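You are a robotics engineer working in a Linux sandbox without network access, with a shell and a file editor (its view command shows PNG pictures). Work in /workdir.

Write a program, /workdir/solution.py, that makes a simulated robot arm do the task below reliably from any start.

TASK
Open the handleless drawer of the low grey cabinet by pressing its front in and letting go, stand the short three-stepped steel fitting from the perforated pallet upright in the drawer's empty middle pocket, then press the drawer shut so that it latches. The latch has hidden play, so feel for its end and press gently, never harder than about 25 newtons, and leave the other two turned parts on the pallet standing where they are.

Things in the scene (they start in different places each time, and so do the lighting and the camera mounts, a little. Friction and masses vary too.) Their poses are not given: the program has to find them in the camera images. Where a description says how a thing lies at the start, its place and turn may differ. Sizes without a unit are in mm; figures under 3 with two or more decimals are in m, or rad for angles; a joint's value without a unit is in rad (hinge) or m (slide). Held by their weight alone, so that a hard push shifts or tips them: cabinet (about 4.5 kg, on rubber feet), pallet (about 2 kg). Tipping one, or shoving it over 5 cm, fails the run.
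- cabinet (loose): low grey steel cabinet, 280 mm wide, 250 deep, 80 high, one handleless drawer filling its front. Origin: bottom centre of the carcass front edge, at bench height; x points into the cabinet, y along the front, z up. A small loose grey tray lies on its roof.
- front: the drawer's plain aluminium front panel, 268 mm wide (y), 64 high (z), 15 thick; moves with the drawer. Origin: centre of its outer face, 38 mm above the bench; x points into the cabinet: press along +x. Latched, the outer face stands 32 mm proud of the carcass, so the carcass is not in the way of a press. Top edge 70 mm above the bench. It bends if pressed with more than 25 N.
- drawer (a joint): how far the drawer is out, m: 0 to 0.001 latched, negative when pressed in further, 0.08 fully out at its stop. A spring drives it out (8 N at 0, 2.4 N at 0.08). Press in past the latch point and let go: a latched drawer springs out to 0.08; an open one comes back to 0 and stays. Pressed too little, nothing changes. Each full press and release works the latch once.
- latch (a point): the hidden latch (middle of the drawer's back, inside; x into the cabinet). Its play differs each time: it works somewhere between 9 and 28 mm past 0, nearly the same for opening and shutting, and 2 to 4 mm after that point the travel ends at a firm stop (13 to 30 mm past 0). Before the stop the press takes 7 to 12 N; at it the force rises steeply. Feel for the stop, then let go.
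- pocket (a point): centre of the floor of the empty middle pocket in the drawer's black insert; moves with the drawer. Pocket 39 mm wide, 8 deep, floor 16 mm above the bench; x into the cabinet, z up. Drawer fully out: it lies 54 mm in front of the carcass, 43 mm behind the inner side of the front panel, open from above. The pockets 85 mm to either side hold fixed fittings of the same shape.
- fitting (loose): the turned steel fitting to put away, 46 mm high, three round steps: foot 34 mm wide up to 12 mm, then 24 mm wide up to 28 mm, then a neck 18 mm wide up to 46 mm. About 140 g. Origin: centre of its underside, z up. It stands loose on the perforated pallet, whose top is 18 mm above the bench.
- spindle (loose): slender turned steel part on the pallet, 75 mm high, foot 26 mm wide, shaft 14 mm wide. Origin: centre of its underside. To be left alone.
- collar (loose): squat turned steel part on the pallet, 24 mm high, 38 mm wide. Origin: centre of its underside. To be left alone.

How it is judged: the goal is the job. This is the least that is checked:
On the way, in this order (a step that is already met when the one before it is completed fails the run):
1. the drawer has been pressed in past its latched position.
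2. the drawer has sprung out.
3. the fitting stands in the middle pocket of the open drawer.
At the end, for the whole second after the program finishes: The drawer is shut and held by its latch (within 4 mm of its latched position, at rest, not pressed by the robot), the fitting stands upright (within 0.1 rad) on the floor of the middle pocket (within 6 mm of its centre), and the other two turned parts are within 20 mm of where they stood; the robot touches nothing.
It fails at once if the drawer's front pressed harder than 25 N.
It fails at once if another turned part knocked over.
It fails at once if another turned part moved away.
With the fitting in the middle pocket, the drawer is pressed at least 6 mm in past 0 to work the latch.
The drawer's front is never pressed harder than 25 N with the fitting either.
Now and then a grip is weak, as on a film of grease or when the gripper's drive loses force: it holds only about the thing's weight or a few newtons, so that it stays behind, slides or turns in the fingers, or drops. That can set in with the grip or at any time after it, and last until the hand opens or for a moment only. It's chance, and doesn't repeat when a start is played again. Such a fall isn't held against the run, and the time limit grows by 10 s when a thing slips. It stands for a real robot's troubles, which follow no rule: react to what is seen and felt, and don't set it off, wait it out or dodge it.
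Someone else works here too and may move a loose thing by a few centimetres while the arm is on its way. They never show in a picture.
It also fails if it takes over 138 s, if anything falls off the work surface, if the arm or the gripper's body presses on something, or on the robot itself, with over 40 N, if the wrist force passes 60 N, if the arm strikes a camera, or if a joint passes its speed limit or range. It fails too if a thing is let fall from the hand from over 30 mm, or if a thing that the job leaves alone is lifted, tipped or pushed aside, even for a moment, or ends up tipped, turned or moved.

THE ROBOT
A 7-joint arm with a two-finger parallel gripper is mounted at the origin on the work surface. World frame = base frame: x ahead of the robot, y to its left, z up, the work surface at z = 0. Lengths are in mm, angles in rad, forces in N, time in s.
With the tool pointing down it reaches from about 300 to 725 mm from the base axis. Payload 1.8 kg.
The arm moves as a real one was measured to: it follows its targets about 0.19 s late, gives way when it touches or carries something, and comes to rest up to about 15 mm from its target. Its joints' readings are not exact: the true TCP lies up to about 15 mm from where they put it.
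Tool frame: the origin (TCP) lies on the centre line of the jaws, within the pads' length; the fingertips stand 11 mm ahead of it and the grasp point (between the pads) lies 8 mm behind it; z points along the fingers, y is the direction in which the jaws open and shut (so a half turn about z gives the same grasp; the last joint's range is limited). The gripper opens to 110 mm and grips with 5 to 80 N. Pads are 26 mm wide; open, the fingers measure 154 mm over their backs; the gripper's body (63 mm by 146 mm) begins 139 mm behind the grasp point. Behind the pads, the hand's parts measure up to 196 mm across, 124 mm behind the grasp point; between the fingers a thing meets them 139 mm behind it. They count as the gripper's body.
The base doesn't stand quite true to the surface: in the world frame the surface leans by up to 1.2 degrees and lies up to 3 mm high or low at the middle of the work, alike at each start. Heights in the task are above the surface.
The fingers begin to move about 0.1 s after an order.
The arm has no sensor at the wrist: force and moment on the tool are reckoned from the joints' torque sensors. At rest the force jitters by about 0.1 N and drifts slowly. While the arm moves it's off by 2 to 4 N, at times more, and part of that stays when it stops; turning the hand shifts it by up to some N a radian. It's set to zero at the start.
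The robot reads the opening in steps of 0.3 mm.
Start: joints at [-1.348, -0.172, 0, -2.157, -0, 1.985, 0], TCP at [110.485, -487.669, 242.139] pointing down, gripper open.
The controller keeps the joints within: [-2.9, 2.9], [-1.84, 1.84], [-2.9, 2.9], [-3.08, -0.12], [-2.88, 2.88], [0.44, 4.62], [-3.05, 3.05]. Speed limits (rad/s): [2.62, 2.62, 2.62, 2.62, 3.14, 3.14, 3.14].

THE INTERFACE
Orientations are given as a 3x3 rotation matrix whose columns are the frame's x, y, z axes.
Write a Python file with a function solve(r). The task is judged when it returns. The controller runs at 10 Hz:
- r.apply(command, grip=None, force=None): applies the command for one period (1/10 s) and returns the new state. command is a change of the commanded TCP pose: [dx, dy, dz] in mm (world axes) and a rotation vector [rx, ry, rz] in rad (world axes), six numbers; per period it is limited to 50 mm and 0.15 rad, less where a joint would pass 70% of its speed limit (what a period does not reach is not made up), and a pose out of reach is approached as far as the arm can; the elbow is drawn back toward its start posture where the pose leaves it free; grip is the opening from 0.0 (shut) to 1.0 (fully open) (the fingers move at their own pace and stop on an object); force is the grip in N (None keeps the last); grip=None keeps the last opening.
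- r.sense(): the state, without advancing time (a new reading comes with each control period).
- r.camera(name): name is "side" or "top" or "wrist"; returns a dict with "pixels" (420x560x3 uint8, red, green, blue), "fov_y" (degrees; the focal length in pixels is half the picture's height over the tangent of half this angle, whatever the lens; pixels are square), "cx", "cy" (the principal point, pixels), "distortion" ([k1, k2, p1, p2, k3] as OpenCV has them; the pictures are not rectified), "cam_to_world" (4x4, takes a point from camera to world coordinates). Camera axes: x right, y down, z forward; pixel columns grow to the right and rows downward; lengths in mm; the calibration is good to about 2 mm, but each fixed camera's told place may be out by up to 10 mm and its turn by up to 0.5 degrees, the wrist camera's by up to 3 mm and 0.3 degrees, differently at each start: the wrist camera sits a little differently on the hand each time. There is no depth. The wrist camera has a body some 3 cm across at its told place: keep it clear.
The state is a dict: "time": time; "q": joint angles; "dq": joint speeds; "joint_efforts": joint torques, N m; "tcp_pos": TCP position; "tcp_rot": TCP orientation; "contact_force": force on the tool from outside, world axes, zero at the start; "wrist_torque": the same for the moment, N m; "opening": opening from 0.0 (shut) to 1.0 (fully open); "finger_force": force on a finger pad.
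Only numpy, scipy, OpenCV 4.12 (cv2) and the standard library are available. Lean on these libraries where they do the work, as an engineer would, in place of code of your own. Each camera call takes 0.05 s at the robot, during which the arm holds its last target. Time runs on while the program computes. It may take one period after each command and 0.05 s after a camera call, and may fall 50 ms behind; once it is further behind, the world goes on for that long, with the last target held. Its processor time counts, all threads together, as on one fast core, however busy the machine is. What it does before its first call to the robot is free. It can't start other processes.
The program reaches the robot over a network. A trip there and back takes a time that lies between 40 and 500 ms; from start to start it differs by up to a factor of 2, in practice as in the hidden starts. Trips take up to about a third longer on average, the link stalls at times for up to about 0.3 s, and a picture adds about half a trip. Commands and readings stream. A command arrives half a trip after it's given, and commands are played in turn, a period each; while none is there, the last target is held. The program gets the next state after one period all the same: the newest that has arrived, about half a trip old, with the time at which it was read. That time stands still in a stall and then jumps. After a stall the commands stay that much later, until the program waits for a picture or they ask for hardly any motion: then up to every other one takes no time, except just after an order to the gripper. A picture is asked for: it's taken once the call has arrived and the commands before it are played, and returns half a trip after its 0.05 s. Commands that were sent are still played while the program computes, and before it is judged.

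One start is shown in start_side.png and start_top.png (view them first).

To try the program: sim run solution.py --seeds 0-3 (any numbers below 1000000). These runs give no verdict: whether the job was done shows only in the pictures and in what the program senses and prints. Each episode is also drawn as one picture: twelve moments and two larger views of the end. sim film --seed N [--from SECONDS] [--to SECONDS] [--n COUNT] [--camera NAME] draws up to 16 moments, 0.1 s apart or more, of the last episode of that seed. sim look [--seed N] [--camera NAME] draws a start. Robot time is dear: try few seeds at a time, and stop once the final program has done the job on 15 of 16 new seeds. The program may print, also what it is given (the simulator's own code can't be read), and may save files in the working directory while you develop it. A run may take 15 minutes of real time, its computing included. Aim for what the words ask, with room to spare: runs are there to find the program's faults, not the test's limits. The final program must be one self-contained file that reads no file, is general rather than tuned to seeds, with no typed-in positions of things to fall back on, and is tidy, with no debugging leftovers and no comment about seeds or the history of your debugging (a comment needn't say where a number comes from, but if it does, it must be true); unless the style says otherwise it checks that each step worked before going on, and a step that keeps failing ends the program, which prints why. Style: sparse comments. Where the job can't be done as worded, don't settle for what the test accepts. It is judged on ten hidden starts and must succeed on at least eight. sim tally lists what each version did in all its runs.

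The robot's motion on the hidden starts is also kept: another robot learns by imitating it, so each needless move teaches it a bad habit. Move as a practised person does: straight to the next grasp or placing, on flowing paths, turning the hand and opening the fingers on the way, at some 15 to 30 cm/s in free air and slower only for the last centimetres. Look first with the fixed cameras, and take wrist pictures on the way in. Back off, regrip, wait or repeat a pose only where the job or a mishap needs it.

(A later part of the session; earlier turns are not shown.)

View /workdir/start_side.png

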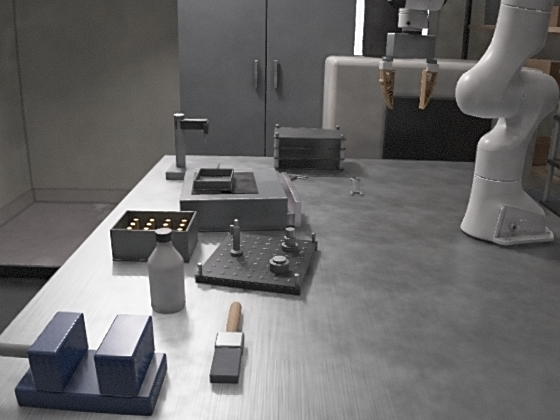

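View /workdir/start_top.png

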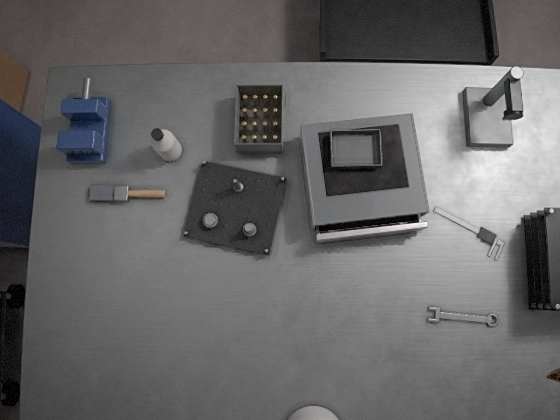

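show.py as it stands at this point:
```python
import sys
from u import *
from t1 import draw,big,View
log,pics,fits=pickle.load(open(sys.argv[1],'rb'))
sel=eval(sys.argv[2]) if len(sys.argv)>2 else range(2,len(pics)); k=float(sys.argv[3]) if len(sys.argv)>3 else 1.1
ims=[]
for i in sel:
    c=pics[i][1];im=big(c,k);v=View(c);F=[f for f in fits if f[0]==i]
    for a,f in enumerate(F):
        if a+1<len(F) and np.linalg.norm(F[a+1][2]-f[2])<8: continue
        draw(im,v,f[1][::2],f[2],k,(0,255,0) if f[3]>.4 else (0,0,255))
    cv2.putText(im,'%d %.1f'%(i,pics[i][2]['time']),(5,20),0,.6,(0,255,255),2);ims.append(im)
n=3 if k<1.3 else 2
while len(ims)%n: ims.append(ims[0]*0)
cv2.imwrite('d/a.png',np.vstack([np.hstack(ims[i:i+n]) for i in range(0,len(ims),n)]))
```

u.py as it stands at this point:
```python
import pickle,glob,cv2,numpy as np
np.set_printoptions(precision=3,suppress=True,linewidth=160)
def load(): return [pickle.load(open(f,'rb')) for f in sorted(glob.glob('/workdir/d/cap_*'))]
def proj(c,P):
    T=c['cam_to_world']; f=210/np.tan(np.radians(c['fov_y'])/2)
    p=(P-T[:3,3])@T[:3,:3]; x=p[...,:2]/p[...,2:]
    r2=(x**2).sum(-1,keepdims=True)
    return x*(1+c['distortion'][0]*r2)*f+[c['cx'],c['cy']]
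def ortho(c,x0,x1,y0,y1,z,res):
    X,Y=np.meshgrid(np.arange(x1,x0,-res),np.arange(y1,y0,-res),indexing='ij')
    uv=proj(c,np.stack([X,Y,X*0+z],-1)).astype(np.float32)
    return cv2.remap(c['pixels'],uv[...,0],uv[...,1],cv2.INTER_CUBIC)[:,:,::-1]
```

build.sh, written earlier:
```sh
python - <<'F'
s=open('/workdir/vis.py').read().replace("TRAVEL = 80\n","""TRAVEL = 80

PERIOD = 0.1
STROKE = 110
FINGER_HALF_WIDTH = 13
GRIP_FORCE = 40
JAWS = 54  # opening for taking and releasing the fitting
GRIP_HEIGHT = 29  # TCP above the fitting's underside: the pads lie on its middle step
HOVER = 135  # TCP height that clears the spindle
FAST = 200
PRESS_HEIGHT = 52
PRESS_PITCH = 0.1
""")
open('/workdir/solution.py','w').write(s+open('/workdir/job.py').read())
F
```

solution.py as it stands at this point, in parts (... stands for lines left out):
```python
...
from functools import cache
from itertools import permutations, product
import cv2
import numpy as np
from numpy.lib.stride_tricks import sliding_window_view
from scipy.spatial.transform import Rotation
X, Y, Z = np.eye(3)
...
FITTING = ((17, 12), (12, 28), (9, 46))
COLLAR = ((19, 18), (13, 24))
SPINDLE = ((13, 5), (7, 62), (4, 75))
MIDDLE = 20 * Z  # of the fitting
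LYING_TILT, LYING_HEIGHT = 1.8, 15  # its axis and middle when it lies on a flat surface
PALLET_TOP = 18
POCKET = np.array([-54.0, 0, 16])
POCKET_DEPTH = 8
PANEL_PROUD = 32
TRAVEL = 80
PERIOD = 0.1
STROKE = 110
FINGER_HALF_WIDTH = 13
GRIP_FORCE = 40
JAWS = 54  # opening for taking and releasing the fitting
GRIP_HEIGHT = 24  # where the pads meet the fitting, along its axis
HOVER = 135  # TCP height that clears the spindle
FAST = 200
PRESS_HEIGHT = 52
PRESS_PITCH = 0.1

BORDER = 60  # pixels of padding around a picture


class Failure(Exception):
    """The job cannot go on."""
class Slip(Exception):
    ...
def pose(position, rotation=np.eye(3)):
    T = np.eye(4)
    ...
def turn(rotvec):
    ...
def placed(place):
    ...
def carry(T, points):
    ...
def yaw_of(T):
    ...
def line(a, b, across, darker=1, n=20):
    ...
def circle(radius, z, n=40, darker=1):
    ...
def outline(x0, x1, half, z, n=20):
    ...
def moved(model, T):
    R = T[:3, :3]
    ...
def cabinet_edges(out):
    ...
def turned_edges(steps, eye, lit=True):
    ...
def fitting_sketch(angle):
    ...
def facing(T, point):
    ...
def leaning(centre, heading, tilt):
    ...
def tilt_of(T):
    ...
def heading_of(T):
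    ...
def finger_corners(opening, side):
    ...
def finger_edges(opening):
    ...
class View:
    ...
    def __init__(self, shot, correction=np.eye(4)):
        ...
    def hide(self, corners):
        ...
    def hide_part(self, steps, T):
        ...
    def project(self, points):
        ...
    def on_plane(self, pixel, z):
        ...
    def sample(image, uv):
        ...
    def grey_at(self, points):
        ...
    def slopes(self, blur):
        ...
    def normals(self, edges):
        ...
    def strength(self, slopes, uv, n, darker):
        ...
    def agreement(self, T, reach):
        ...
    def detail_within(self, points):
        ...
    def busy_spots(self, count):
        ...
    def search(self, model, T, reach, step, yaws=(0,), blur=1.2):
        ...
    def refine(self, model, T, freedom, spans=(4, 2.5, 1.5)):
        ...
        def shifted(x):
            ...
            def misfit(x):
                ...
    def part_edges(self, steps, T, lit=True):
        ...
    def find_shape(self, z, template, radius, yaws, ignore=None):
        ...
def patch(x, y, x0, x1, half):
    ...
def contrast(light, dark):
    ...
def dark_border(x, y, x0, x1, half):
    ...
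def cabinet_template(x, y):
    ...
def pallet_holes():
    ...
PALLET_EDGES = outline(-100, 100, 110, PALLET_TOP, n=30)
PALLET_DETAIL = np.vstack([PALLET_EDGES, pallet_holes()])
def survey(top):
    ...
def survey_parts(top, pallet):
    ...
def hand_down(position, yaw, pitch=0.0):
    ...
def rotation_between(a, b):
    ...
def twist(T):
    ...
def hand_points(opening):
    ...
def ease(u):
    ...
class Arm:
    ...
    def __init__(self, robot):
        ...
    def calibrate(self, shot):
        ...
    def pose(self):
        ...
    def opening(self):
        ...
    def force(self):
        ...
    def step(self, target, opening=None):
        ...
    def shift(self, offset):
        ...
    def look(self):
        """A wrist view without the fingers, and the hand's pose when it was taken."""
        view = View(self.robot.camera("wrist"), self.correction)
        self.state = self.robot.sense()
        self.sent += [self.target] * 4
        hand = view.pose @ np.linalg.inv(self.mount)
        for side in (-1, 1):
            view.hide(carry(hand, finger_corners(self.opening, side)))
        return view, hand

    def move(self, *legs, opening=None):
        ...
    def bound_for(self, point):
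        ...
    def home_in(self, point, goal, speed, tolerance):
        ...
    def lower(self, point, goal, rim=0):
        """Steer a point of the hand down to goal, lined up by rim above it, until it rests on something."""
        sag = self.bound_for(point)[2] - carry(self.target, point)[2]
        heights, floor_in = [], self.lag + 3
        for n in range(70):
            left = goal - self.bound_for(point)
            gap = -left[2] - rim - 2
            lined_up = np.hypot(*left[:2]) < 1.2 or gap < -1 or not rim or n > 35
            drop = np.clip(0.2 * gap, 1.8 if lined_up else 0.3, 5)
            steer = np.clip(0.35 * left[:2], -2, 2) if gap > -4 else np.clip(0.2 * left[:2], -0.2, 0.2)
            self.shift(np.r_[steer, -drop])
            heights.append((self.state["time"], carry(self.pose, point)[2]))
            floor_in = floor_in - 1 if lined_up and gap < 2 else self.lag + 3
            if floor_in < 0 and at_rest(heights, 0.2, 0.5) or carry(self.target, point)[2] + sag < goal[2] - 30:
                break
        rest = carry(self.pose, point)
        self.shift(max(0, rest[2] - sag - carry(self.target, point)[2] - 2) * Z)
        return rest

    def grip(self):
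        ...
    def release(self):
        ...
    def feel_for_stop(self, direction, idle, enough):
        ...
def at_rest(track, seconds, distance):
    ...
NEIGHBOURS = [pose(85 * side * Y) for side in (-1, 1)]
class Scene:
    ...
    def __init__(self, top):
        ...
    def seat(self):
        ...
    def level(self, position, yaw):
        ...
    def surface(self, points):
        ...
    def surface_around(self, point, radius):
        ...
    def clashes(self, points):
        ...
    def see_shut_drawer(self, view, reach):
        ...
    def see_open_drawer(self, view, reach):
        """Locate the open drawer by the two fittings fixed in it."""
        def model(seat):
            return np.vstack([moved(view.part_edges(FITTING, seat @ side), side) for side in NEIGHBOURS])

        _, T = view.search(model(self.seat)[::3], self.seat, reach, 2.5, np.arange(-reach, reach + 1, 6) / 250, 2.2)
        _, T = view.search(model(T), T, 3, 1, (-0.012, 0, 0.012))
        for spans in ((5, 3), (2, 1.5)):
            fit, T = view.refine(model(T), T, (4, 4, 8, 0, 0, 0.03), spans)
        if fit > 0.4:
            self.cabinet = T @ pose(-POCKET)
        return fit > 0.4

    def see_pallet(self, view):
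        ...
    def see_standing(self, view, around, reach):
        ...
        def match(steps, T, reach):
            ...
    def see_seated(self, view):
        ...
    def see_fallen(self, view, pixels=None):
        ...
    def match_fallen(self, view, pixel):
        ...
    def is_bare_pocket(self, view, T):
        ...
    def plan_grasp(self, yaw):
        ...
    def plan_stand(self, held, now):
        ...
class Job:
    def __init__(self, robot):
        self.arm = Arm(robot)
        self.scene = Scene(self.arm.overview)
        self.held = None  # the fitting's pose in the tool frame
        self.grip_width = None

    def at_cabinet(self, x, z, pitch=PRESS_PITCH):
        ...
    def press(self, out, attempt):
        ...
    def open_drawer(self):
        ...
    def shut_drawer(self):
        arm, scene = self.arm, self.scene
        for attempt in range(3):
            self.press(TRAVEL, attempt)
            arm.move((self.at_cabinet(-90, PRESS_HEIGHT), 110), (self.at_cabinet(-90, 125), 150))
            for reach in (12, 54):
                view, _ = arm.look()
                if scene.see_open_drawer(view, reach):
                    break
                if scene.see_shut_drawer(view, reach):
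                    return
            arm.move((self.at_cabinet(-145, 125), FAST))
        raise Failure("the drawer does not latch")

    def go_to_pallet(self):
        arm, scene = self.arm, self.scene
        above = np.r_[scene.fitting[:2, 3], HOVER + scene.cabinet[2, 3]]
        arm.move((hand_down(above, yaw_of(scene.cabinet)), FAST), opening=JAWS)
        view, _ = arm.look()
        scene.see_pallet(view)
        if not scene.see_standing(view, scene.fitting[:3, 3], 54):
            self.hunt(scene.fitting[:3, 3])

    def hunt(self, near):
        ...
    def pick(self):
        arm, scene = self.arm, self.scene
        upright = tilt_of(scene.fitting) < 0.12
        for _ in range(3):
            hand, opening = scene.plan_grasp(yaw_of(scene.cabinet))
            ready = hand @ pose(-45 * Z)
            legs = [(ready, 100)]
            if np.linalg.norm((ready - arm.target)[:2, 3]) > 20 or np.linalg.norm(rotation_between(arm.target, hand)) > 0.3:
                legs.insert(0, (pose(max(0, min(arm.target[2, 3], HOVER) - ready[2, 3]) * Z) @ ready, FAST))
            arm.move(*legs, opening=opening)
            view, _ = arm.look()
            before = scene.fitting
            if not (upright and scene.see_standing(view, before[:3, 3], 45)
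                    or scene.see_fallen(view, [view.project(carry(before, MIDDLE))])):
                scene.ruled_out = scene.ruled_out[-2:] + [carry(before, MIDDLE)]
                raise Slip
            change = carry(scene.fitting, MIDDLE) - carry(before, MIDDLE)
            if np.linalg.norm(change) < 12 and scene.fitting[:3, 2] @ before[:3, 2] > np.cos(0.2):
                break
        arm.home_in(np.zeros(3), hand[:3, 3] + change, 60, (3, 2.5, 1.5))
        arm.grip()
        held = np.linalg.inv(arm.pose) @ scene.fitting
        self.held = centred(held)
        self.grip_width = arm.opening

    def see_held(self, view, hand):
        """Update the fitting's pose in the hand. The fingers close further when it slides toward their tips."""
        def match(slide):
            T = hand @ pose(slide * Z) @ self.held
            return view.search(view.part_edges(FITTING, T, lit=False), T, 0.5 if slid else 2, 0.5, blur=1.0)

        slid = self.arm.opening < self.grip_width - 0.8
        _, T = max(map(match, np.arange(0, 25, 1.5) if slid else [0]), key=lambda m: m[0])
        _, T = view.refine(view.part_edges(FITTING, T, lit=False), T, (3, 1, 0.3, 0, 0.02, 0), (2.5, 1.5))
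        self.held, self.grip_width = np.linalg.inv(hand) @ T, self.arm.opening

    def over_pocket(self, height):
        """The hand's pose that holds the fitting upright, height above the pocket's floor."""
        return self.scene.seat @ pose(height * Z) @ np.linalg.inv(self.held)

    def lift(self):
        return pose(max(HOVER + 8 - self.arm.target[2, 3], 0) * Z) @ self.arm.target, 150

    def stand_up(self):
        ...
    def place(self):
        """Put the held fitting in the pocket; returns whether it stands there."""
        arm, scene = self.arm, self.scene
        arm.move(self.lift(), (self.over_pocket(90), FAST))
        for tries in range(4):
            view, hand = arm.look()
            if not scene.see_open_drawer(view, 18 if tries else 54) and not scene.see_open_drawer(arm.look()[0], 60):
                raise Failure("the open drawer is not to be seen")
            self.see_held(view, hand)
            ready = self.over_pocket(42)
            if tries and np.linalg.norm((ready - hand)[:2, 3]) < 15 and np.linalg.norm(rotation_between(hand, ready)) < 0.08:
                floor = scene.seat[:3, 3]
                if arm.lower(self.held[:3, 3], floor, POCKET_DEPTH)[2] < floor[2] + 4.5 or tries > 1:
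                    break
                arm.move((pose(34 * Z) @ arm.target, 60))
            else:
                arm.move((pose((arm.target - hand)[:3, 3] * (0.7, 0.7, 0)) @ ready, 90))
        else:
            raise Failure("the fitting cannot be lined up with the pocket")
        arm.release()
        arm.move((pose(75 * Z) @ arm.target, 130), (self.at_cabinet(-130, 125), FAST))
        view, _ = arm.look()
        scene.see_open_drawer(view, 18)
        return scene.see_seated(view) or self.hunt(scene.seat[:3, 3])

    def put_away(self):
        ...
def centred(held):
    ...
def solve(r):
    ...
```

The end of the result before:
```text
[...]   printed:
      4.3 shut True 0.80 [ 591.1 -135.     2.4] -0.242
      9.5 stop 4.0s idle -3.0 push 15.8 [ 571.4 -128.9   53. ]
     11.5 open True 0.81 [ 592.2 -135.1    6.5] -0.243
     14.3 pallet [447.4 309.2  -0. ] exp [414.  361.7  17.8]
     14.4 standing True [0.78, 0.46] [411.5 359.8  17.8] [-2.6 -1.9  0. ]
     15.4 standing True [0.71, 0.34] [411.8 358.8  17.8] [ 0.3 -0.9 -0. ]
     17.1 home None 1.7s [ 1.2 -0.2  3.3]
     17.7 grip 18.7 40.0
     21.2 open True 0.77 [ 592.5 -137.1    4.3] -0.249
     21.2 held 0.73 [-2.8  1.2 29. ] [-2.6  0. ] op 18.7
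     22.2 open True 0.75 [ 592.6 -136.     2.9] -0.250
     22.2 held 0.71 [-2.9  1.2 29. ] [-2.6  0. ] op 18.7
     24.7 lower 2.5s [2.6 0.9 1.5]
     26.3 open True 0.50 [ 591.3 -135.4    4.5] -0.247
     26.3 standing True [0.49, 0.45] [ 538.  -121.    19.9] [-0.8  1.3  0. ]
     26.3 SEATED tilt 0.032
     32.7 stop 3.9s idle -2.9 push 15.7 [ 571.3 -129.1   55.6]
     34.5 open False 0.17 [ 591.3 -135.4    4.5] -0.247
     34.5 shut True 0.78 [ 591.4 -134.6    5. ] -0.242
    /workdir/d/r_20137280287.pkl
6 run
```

```bash
cd /workdir; python show.py d/r_20191166626.pkl "[7,8,9]" 1.6; cp d/a.png d/b.png; python show.py d/r_20087273477.pkl "[6,7]" 1.6;python show.py d/r_20137280287.pkl "[8]" 1.6; cp d/a.png d/c.png; python -c "
import cv2
b=cv2.imread('d/b.png');b[672:,896:]=cv2.imread('d/c.png')[:,:896];cv2.imwrite('d/b.png',b)"
python - <<'E'
from u import *
from solution import *
for f,t0,t1,foot in (('20083420134',23.3,26.4,(-2.2,.3,28.7)),('20087273477',19.5,22,(-1.5,.7,28.5))):
  log,pics,fits=pickle.load(open('d/r_%s.pkl'%f,'rb'));p=np.array([110.579,-487.99,242.6])
  for t,c,g,s in log:
    p=p+c[:3]
    if t0<=s['time']<=t1: print(t,'%.2f'%s['time'],p.round(1),(s['tcp_pos']+s['tcp_rot']@foot).round(1),s['tcp_rot'][:2,2],s['contact_force'].round(1),'%.1f %.1f'%(s['opening']*110,s['finger_force']))
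E
```

View /workdir/d/b.png

```text
lower 23.48 [ 537.5 -158.1   85.9] [ 522.8 -161.7   55.1] [-0.04  -0.029] [ 2.2 -0.5  0.7] 18.7 40.0
lower 23.58 [ 538.7 -157.3   81.9] [ 523.9 -162.1   56. ] [-0.038 -0.029] [ 2.3 -1.2  0.3] 18.7 40.0
lower 23.68 [ 539.3 -156.7   78.2] [ 524.8 -162.3   56.6] [-0.036 -0.03 ] [ 1.8 -1.8 -0.3] 18.7 40.0
lower 23.78 [ 539.4 -156.3   75.1] [ 525.  -162.3   56.8] [-0.036 -0.03 ] [ 1.7 -1.8 -0.8] 18.7 40.0
lower 23.88 [ 539.4 -155.9   72.5] [ 525.2 -161.5   56.5] [-0.036 -0.029] [ 1.4 -2.5  0.2] 18.7 40.0
lower 23.98 [ 539.5 -155.9   70.3] [ 526.1 -160.4   55.1] [-0.035 -0.028] [ 0.4 -2.1 -0.9] 18.7 40.0
lower 24.08 [ 539.5 -156.1   68.3] [ 527.1 -159.3   52.2] [-0.034 -0.028] [ 1.6 -2.4 -1.2] 18.7 40.0
lower 24.18 [ 539.5 -156.3   66.5] [ 527.8 -158.7   48.6] [-0.035 -0.028] [ 1.  -1.8 -1.8] 18.7 40.0
lower 24.28 [ 539.5 -156.5   64.7] [ 528.2 -158.4   44.9] [-0.035 -0.027] [ 1.8 -1.2 -0.9] 18.7 40.0
lower 24.38 [ 539.5 -156.5   62.9] [ 528.5 -158.2   41.8] [-0.036 -0.027] [ 2.2 -1.9  0.2] 18.7 40.0
lower 24.48 [ 539.5 -156.5   61.1] [ 528.8 -158.3   39.4] [-0.036 -0.026] [ 2.4 -2.7  0.2] 18.7 40.0
lower 24.58 [ 539.4 -156.4   59.3] [ 529.  -158.4   37.5] [-0.036 -0.026] [ 3.  -1.9  0.1] 18.7 40.0
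lower 24.68 [ 539.3 -156.3   57.5] [ 529.3 -158.6   36. ] [-0.036 -0.025] [ 3.1 -1.5 -0.3] 18.7 40.0
lower 24.78 [ 539.1 -156.2   55.7] [ 529.6 -158.6   34.4] [-0.035 -0.024] [ 1.5 -1.4 -1.1] 18.7 40.0
lower 24.88 [ 539.  -156.2   53.9] [ 529.8 -158.5   32.8] [-0.035 -0.024] [ 1.7 -1.8 -1.5] 18.7 40.0
lower 24.98 [ 538.9 -156.2   52.1] [ 530.2 -158.3   31.2] [-0.035 -0.023] [ 1.8 -0.8 -1. ] 18.7 40.0
lower 25.08 [ 538.7 -156.3   50.3] [ 530.4 -158.2   29.5] [-0.035 -0.022] [ 2.1 -1.2 -0.4] 18.7 40.0
lower 25.18 [ 538.5 -156.4   48.5] [ 530.7 -158.    27.7] [-0.035 -0.022] [ 2.2 -1.7  0.3] 18.7 40.0
lower 25.28 [ 538.3 -156.4   46.7] [ 530.9 -157.9   25.9] [-0.035 -0.021] [ 2.7 -1.8  0.9] 18.7 40.0
lower 25.38 [ 538.1 -156.5   44.9] [ 531.1 -157.8   24.2] [-0.034 -0.02 ] [ 2.3 -1.6  0.7] 18.7 40.0
lower 25.48 [ 537.9 -156.6   43.1] [ 531.2 -157.7   22.4] [-0.035 -0.02 ] [ 2.7 -1.3  1.2] 18.7 40.0
lower 25.58 [ 537.7 -156.7   41.3] [ 531.3 -157.7   20.7] [-0.035 -0.019] [ 3.2 -1.6  1. ] 18.7 40.0
lower 25.68 [ 537.5 -156.7   39.5] [ 531.1 -157.9   19.6] [-0.035 -0.018] [ 2.3 -0.6  5.9] 18.7 40.0
lower 25.78 [ 537.3 -156.8   37.7] [ 531.1 -157.8   19.6] [-0.035 -0.017] [ 1.9 -1.2  7.2] 18.7 40.0
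lower 25.88 [ 537.1 -156.8   35.9] [ 531.1 -157.9   19.5] [-0.035 -0.016] [ 1.7 -0.9  8.5] 18.7 40.0
lower 25.98 [ 537.1 -156.8   58. ] [ 531.1 -157.8   19.5] [-0.035 -0.016] [ 1.2 -0.7  9.5] 19.0 40.0
lower 26.08 [ 537.1 -156.8   58. ] [ 531.1 -157.8   19.4] [-0.035 -0.015] [ 0.9 -0.6 10.2] 19.0 40.0
lower 26.18 [ 537.1 -156.8   58. ] [ 531.1 -157.8   19.4] [-0.034 -0.014] [ 0.5 -0.6 11.2] 19.0 40.0
lower 26.28 [ 537.1 -156.8   58. ] [ 531.2 -157.8   19.4] [-0.034 -0.013] [ 0.8 -0.6  9.5] 19.0 40.0
move 26.38 [ 537.1 -156.8   64. ] [ 531.5 -157.7   20. ] [-0.033 -0.013] [ 2.2 -1.1  1.2] 20.5 10.3
move 19.50 [504.1 -99.8 133.7] [482.  -54.9 104. ] [-0.022  0.003] [-0.2 -2.3 -1.3] 19.2 40.0
move 19.60 [ 504.1 -100.2  133.7] [485.6 -72.6 104. ] [-0.02 -0.  ] [-0.1 -0.3 -1.9] 19.2 40.0
move 20.27 [ 505.  -100.3  129.4] [ 495.2 -103.7  100.5] [-0.023 -0.013] [-0.5 -2.  -0.3] 19.2 40.0
move 20.38 [ 507.1 -100.7  118.8] [ 495.3 -103.6  100.5] [-0.023 -0.013] [-0.8 -2.1 -0.4] 19.2 40.0
move 20.48 [ 509.7 -101.2  105.8] [ 495.3 -103.6  100.6] [-0.023 -0.013] [-1.  -2.1 -0.3] 19.2 40.0
move 20.57 [ 512.  -101.7   94. ] [ 495.1 -103.5  100.3] [-0.023 -0.013] [-1.1 -2.   0.3] 19.2 40.0
move 20.68 [ 513.4 -101.9   87.3] [ 495.  -103.2   98.2] [-0.025 -0.011] [-2.2 -1.8  0.6] 19.2 40.0
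move 20.77 [ 513.5 -101.9   86.8] [ 497.3 -103.2   92.5] [-0.024 -0.011] [-1.5 -2.  -0.8] 19.2 40.0
lower 21.31 [ 514.1 -100.1   86.5] [ 504.  -105.8   52.4] [-0.032 -0.015] [-0.2 -2.4 -0.2] 14.8 40.0
lower 21.41 [514.8 -98.9  86.2] [ 504.3 -106.    52.4] [-0.031 -0.015] [-0.4 -2.3 -1.1] 14.8 40.0
lower 21.51 [515.1 -98.   85.8] [ 504.4 -106.    52.4] [-0.031 -0.015] [-0.4 -2.4 -1. ] 14.8 40.0
lower 21.61 [515.4 -97.4  85.5] [ 504.5 -105.7   52.4] [-0.031 -0.015] [-0.7 -2.6 -0.7] 14.8 40.0
lower 21.71 [515.5 -97.   83.7] [ 504.8 -104.6   52.4] [-0.03  -0.014] [-0.6 -3.  -1.1] 14.8 40.0
lower 21.81 [515.6 -96.9  81.9] [ 505.3 -103.    52.3] [-0.03  -0.013] [-0.9 -3.5 -1.3] 14.8 40.0
lower 21.91 [515.6 -97.1  80.1] [ 505.7 -101.7   52.3] [-0.03  -0.013] [ 0.1 -3.5 -1.7] 14.8 40.0
```

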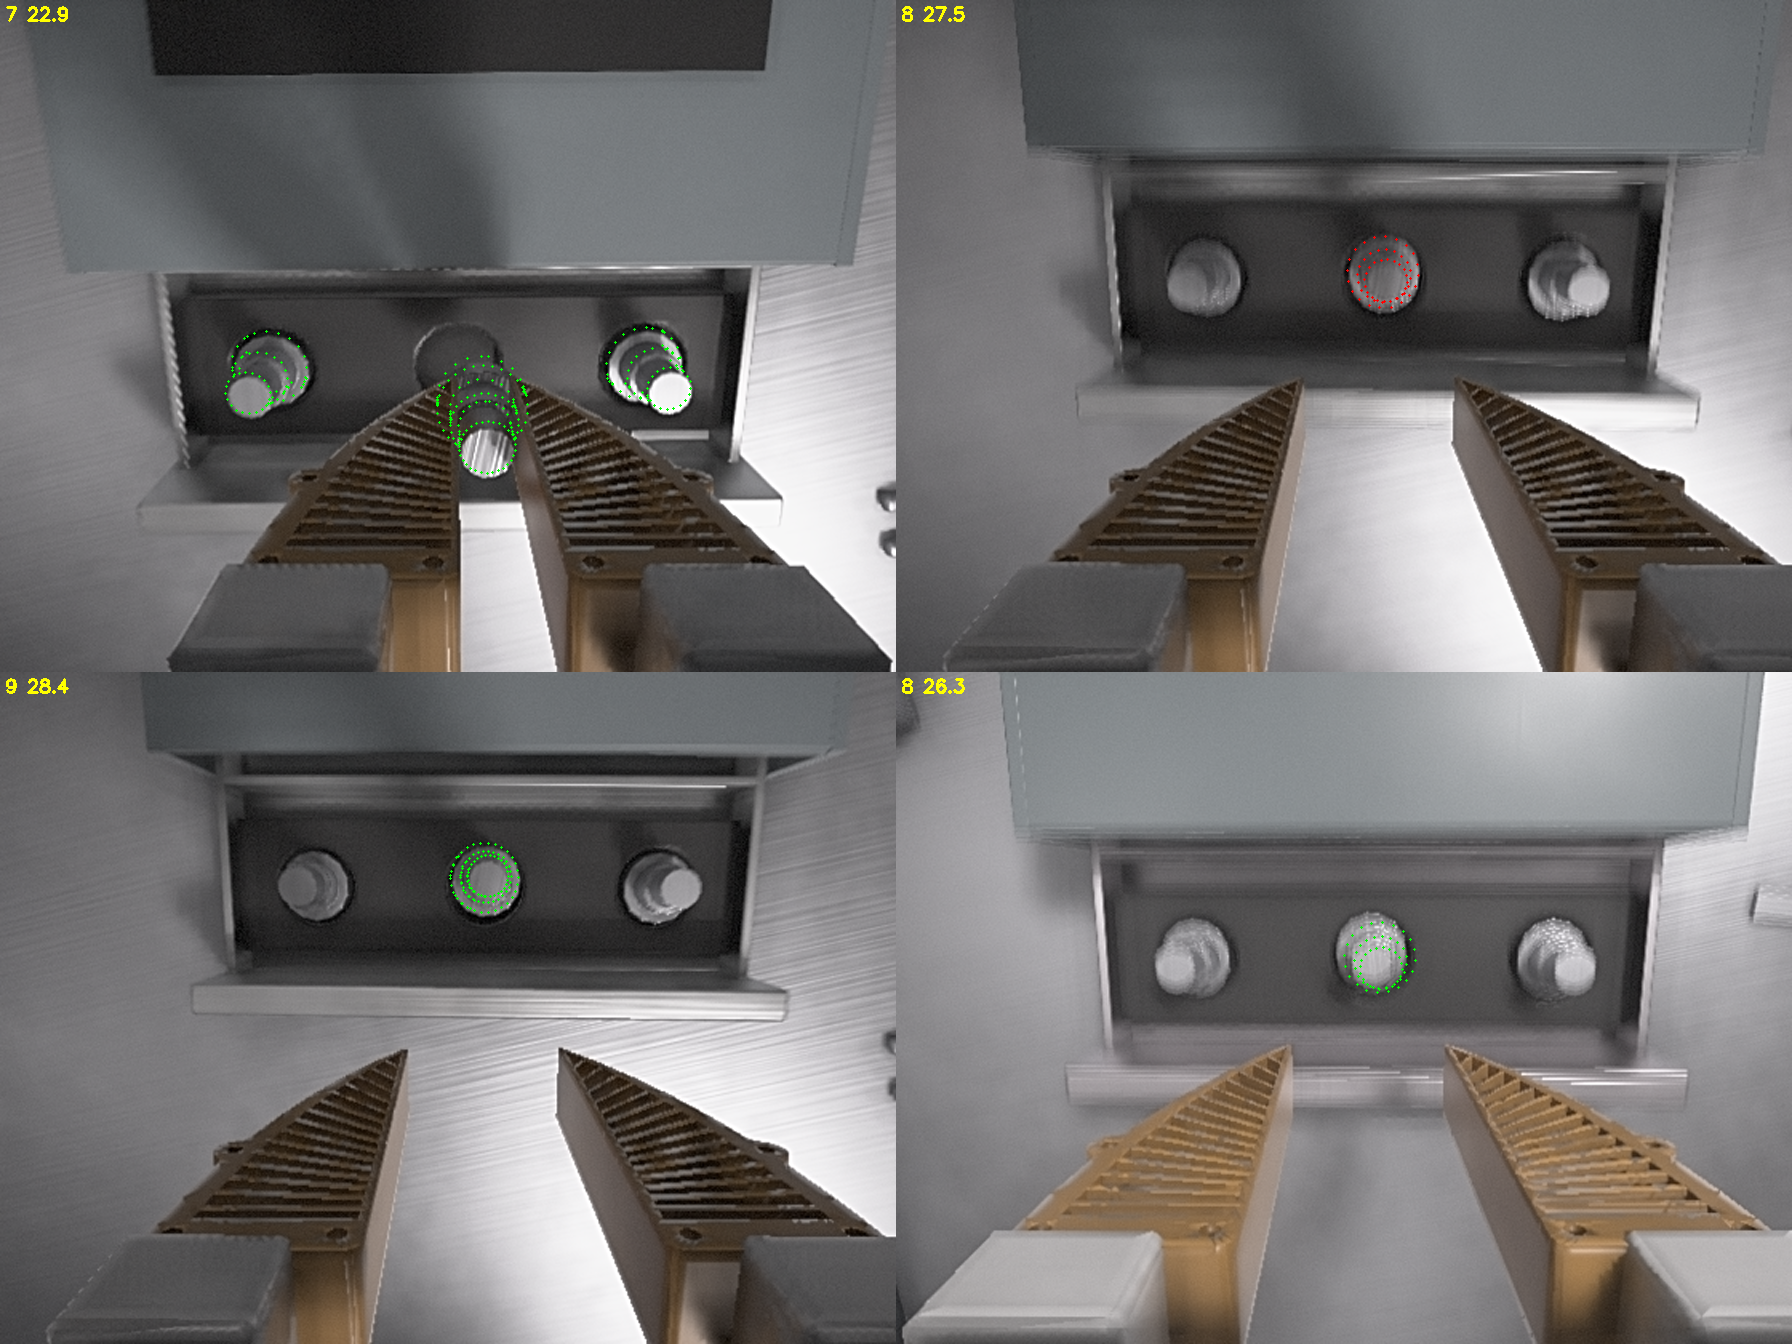

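```bash
cd /workdir; python - <<'E'
s=open('job.py').read()
def rep(a,b,new):
    global s
    i=s.index(a);j=s.index(b,i);s=s[:i]+new+s[j:]
rep("    def see_held","    def over_pocket",'''    def see_held(self, view, hand):
        """Update the fitting's pose in the hand. The fingers close further when it slides toward their tips."""
        closed = self.grip_width - self.arm.opening
        if closed > 0.8:
            self.held = pose(min(2.2 * closed, 16) * Z) @ self.held
            self.grip_width, self.slid = self.arm.opening, True
        if not self.slid:
            model = view.part_edges(FITTING, hand @ self.held, lit=False)
            _, T = view.search(model, hand @ self.held, 2, 0.5, blur=1.0)
            fit, T = view.refine(model, T, (3, 1, 0.3, 0, 0.02, 0), (2.5, 1.5))
            if fit > 0.4:
                self.held = np.linalg.inv(hand) @ T

''')
s=s.replace('''        held = np.linalg.inv(arm.pose) @ scene.fitting
        self.held = centred(held)
        self.grip_width = arm.opening
''','''        self.held = centred(np.linalg.inv(arm.pose) @ scene.fitting)
        self.grip_width, self.slid = arm.opening, False
''').replace("        self.grip_width = None\n","        self.grip_width, self.slid = None, False\n")
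s=s.replace('''        view = View(self.robot.camera("wrist"), self''','''        while np.linalg.norm(((self.sent[-3] - self.target) @ self.mount)[:3, 3]) > 9:  # or the picture blurs
            self.step(self.target)
        view = View(self.robot.camera("wrist"), self''')
s=s.replace('''            view, _ = arm.look()
            if scene.see_seated(view):''','''            view, _ = arm.look()
            if scene.see_open_drawer(view, 12) and scene.see_seated(view):''')
rep("        sag = self.bound_for(point)[2]","        rest = carry",'''        aim = goal - CREEP * np.r_[goal[:2], 0] / np.linalg.norm(goal[:2])
        sag = self.bound_for(point)[2] - carry(self.target, point)[2]
        idle, heights, floor_in = self.force[2], [], self.lag + 3
        for n in range(70):
            left = aim - self.bound_for(point)
            gap = -left[2] - rim - 2
            lined_up = np.hypot(*left[:2]) < 1.2 or gap < -1 or not rim or n > 35
            drop = np.clip(0.2 * gap, 1.8 if lined_up else 0.3, 5)
            limit = 2 if gap > -4 else 0.3
            self.shift(np.r_[np.clip(0.35 * left[:2], -limit, limit), -drop])
            heights.append((self.state["time"], carry(self.pose, point)[2]))
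            floor_in = floor_in - 1 if lined_up and gap < 2 else self.lag + 3
            landed = (floor_in < 0 or self.force[2] > idle + 6) and at_rest(heights, 0.2, 0.5)
            if landed or carry(self.target, point)[2] + sag < goal[2] - 30:
                break
''')
s=s.replace("        if fit > 0.4:\n            self.cabinet = T @ pose(-POCKET)\n        return fit > 0.4","        if fit > 0.45:\n            self.cabinet = T @ pose(-POCKET)\n        return fit > 0.45")
s=s.replace("        scene.see_open_drawer(view, 18)\n        return scene.see_seated(view) or","        return scene.see_open_drawer(view, 18) and scene.see_seated(view) or")
s=s.replace('''            if scene.see_open_drawer(view, 12) and scene.see_seated(view):''','''            scene.see_open_drawer(view, 12)
            if scene.see_seated(view):''')
open('job.py','w').write(s)
E
sed -i 's/^PRESS_PITCH = 0.1$/PRESS_PITCH = 0.1\nCREEP = 1.5  # how far the hand strays outward in a slow descent/' build.sh; sh build.sh; sim run dev.py --seeds 11,15,16,17,18,19 | grep -v -E "survey|picture|plan|home|grip 1[89]"
```

```text
seed 11: ran (38.89 s, 0.61 s of it while the program computed)
  peaks (forces smoothed over 0.04 s; joint_speed as a share of its limit): {'wrist_N': 17.62, 'joint_speed': 0.37}
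  printed:
      4.4 shut True 0.59 [ 537.2 -100.     1.3] -0.248
      9.5 stop 3.9s idle 1.1 push 15.9 [518.9 -94.6  49.7]
     11.7 open True 0.74 [ 538.5 -102.1    2. ] -0.251
     14.5 pallet [470.8 405.2  -2.9] exp [415.4 385.8  14.6]
     14.5 standing True [0.7, 0.36] [414.6 382.6  14.6] [-0.8 -3.2  0. ]
     15.9 standing True [0.76, 0.34] [414.2 382.6  14.6] [-0.3 -0.   0. ]
     21.9 open True 0.84 [ 539.1 -103.9    1.5] -0.253
     21.9 held 0.53 [-3.3  1.3 28.4] [-2.5 -0. ] op 19.2
     23.1 open True 0.89 [ 539.1 -102.1    0.3] -0.254
     23.1 held 0.59 [-3.3  0.9 28.4] [-2.1  0. ] op 19.2
     25.8 lower 2.7s [-0.2  0.1  0.4]
     27.6 open True 0.58 [ 538.  -101.2    1.8] -0.247
     27.6 standing False 0.30 [414.2 382.6  14.6] [-71.2 470.4  -2.3]
     27.6 unseated tilt 0.000
     28.7 open True 0.80 [ 539.2 -104.2    2.1] -0.253
     28.7 standing True [0.67, 0.47] [488.  -90.8  17.1] [ 1.4 -0.3  0. ]
     28.7 SEATED tilt 0.019
     35.4 stop 3.8s idle 0.8 push 15.5 [518.1 -98.1  50.4]
     37.4 open False 0.18 [ 539.2 -104.2    2.1] -0.253
     37.4 shut True 0.56 [ 538.6 -100.9    2. ] -0.247
    /workdir/d/r_20291789362.pkl
seed 15: ran (37.4 s, 0.49 s of it while the program computed)
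  peaks (forces smoothed over 0.04 s; joint_speed as a share of its limit): {'wrist_N': 16.42, 'joint_speed': 0.41}
  printed:
      4.3 shut True 0.82 [ 591.1 -134.9    2.4] -0.242
      9.5 stop 4.0s idle -1.9 push 15.9 [ 571.3 -128.8   52.9]
     11.6 open True 0.75 [ 592.  -135.9    5. ] -0.245
     14.4 pallet [447.3 309.2   0.4] exp [413.8 361.6  18.2]
     14.5 standing True [0.79, 0.46] [411.6 359.9  18.2] [-2.2 -1.7  0. ]
     15.5 standing True [0.72, 0.32] [412.  358.9  18.2] [ 0.4 -1.  -0. ]
     21.4 open True 0.74 [ 592.7 -137.1    4.6] -0.249
     21.4 held 0.73 [-2.5  1.2 27.9] [-2.6 -0. ] op 18.7
     22.4 open True 0.76 [ 592.7 -135.9    3. ] -0.252
     22.4 held 0.72 [-2.7  1.3 28. ] [-2.1 -0. ] op 18.7
     24.9 lower 2.4s [0.9 1.6 2.2]
     26.6 open True 0.53 [ 591.2 -134.1    5.2] -0.235
     26.6 standing False 0.46 [412.  358.9  18.2] [-126.4  480.5   -2.3]
     26.6 unseated tilt 0.000
     27.6 open True 0.76 [ 592.6 -137.2    5.4] -0.248
     27.6 standing True [0.62, 0.53] [ 541.8 -123.3   20.7] [ 1.8  0.7 -0. ]
     27.6 SEATED tilt 0.011
     34.2 stop 3.7s idle -2.7 push 15.5 [ 570.8 -130.3   56.6]
     36.0 open False 0.17 [ 592.6 -137.2    5.4] -0.248
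     36.0 shut True 0.70 [ 591.5 -135.     4.7] -0.243
    /workdir/d/r_20292278628.pkl
seed 16: ran (37.05 s, 0.54 s of it while the program computed)
  peaks (forces smoothed over 0.04 s; joint_speed as a share of its limit): {'wrist_N': 18.17, 'joint_speed': 0.37}
  printed:
      4.3 shut True 0.79 [ 544.8 -205.2    4.4] -0.107
      9.5 stop 4.1s idle 2.3 push 15.6 [ 527.1 -199.9   54.2]
     11.8 open True 0.65 [ 545.8 -205.8    3.1] -0.106
     14.3 pallet [519.1 118.9   0.4] exp [569.3 106.2  19.2]
     14.3 standing True [0.63, 0.36] [567.4 108.4  19.2] [-2.   2.3  0. ]
     15.6 standing True [0.56, 0.38] [567.  109.3  19.2] [-0.3  0.9  0. ]
     20.8 open True 0.74 [ 546.7 -206.9    4.4] -0.115
     20.8 held 0.74 [-0.2  0.  34.4] [-2.8  0. ] op 16.6
     22.0 open True 0.79 [ 547.1 -205.9    4.4] -0.115
     22.0 held 0.79 [-0.2  0.  34.4] [-2.8  0. ] op 16.6
     25.0 lower 3.0s [-0.3  0.7 -6.8]
     26.9 open True 0.70 [ 546.8 -205.6    4.3] -0.109
     26.9 standing True [0.58, 0.41] [ 493.3 -199.6   19.5] [0.4 0.  0. ]
     26.9 SEATED tilt 0.022
     33.5 stop 4.0s idle 2.7 push 16.0 [ 527.3 -204.5   58. ]
     35.6 open False 0.14 [ 546.8 -205.6    4.3] -0.109
     35.6 shut True 0.70 [ 546.2 -204.8    4.2] -0.109
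    /workdir/d/r_20298455783.pkl
seed 17: ran (44.48 s, 0.57 s of it while the program computed)
  peaks (forces smoothed over 0.04 s; joint_speed as a share of its limit): {'wrist_N': 18.26, 'joint_speed': 0.38}
  printed:
      4.4 shut True 0.57 [ 554.8 -175.7    1.7] -0.097
      9.6 stop 4.0s idle -1.2 push 15.9 [ 537.3 -171.1   53.4]
     11.9 open True 0.65 [ 555.8 -176.3    2.9] -0.100
     15.3 pallet [449.2 339.7   0.5] exp [400.3 378.1  17.5]
     15.3 standing True [0.59, 0.47] [400.5 376.4  17.5] [ 0.2 -1.7 -0. ]
     16.7 standing True [0.61, 0.37] [400.6 377.2  17.5] [0.1 0.8 0. ]
     21.1 open False 0.00 [ 555.8 -176.3    2.9] -0.100
     21.1 standing False 0.00 [400.6 377.2  17.5] [-101.2  548.1   -0.6]
     21.1 unseated tilt 0.000
     21.1 standing True [0.56, 0.38] [401.5 375.   17.5] [ 1.  -2.2  0. ]
     22.5 standing True [0.68, 0.42] [401.4 376.4  17.5] [-0.2  1.4  0. ]
     25.0 grip 15.1 40.0
     28.9 open True 0.85 [ 556.9 -176.8    4.9] -0.105
     28.9 held 0.55 [-1.4 -0.4 29.1] [-2.5  0. ] op 15.1
     30.1 open True 0.77 [ 557.  -176.     5.1] -0.104
     30.1 held 0.55 [-1.3 -1.  29.1] [-2.6 -0. ] op 15.1
     32.9 lower 2.8s [ 0.7  1.6 -0.9]
     34.7 open True 0.73 [ 556.8 -176.1    4.3] -0.101
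     34.7 standing True [0.65, 0.41] [ 505.1 -170.8   19.4] [ 2.3 -0.2 -0. ]
     34.7 SEATED tilt 0.012
     40.9 stop 3.7s idle -0.7 push 15.5 [ 537.6 -174.1   58.4]
     43.0 open False 0.22 [ 556.8 -176.1    4.3] -0.101
     43.0 shut True 0.66 [ 556.4 -176.2    2.8] -0.101
    /workdir/d/r_20307834253.pkl
seed 18: ran (35.63 s, 0.6 s of it while the program computed)
  peaks (forces smoothed over 0.04 s; joint_speed as a share of its limit): {'wrist_N': 17.38, 'joint_speed': 0.36}
  printed:
      4.5 shut True 0.66 [538.6 -95.6   2.4] -0.227
      9.9 stop 4.2s idle 1.3 push 15.8 [523.4 -91.2  52.4]
     12.0 open True 0.78 [539.6 -97.9   4.2] -0.228
     14.6 pallet [563.6 274.6   1.1] exp [611.  268.6  20.2]
     14.6 standing True [0.66, 0.45] [611.6 267.1  20.2] [ 0.7 -1.5  0. ]
     15.6 standing True [0.72, 0.36] [611.4 267.4  20.2] [-0.3  0.3  0. ]
     21.0 open True 0.88 [540.7 -99.3   4.1] -0.231
     21.0 held 0.71 [-2.   0.3 28. ] [-2.9  0. ] op 19.0
     22.0 open True 0.88 [540.7 -98.2   3.3] -0.230
     22.0 held 0.68 [-2.3 -0.  28. ] [-2.2  0. ] op 19.0
     24.5 lower 2.5s [-0.1 -0.4  0.1]
     26.2 open True 0.81 [539.9 -97.7   4.6] -0.229
     26.2 standing True [0.65, 0.29] [487.7 -86.5  19.3] [ 0.7 -1.3  0. ]
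     26.2 SEATED tilt 0.021
     32.3 stop 3.6s idle 0.7 push 15.9 [522.8 -93.8  54.6]
     34.2 open False 0.11 [539.9 -97.7   4.6] -0.229
     34.2 shut True 0.70 [540.2 -97.    5. ] -0.230
    /workdir/d/r_20331441195.pkl
seed 19: ran (35.72 s, 0.76 s of it while the program computed)
  peaks (forces smoothed over 0.04 s; joint_speed as a share of its limit): {'wrist_N': 16.64, 'joint_speed': 0.39}
  printed:
      4.3 shut True 0.74 [476.4 -63.5   2.2] -0.237
      9.3 stop 3.8s idle -0.6 push 15.7 [455.7 -59.2  48.8]
     11.4 open True 0.70 [477.6 -66.4   2.7] -0.242
     13.9 pallet [527.1 284.5  -2.2] exp [573.9 272.2  17.1]
     14.0 standing True [0.62, 0.42] [571.5 270.7  17.1] [-2.4 -1.5  0. ]
     15.1 standing True [0.62, 0.4] [570.7 270.3  17.1] [-0.8 -0.4  0. ]
     20.5 open True 0.80 [478.4 -67.8   1.9] -0.241
     20.5 held 0.79 [-3.   1.1 27.8] [-3.2 -0. ] op 19.5
     21.6 open True 0.80 [478.6 -66.3   0.6] -0.240
     21.6 held 0.79 [-2.9  1.  27.8] [-3.3 -0. ] op 19.5
     24.5 lower 2.9s [ 1.1 -0.6 -0.4]
     26.2 open True 0.55 [477.5 -65.7   2.9] -0.238
     26.2 standing True [0.53, 0.3] [426.7 -54.4  17.5] [ 2.  -1.7  0. ]
     26.3 SEATED tilt 0.021
     32.5 stop 3.7s idle -0.0 push 16.2 [455.8 -59.6  50.3]
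     34.3 open False 0.16 [477.5 -65.7   2.9] -0.238
     34.3 shut True 0.75 [478.2 -64.5   3.4] -0.240
    /workdir/d/r_20335091456.pkl
6 run
```

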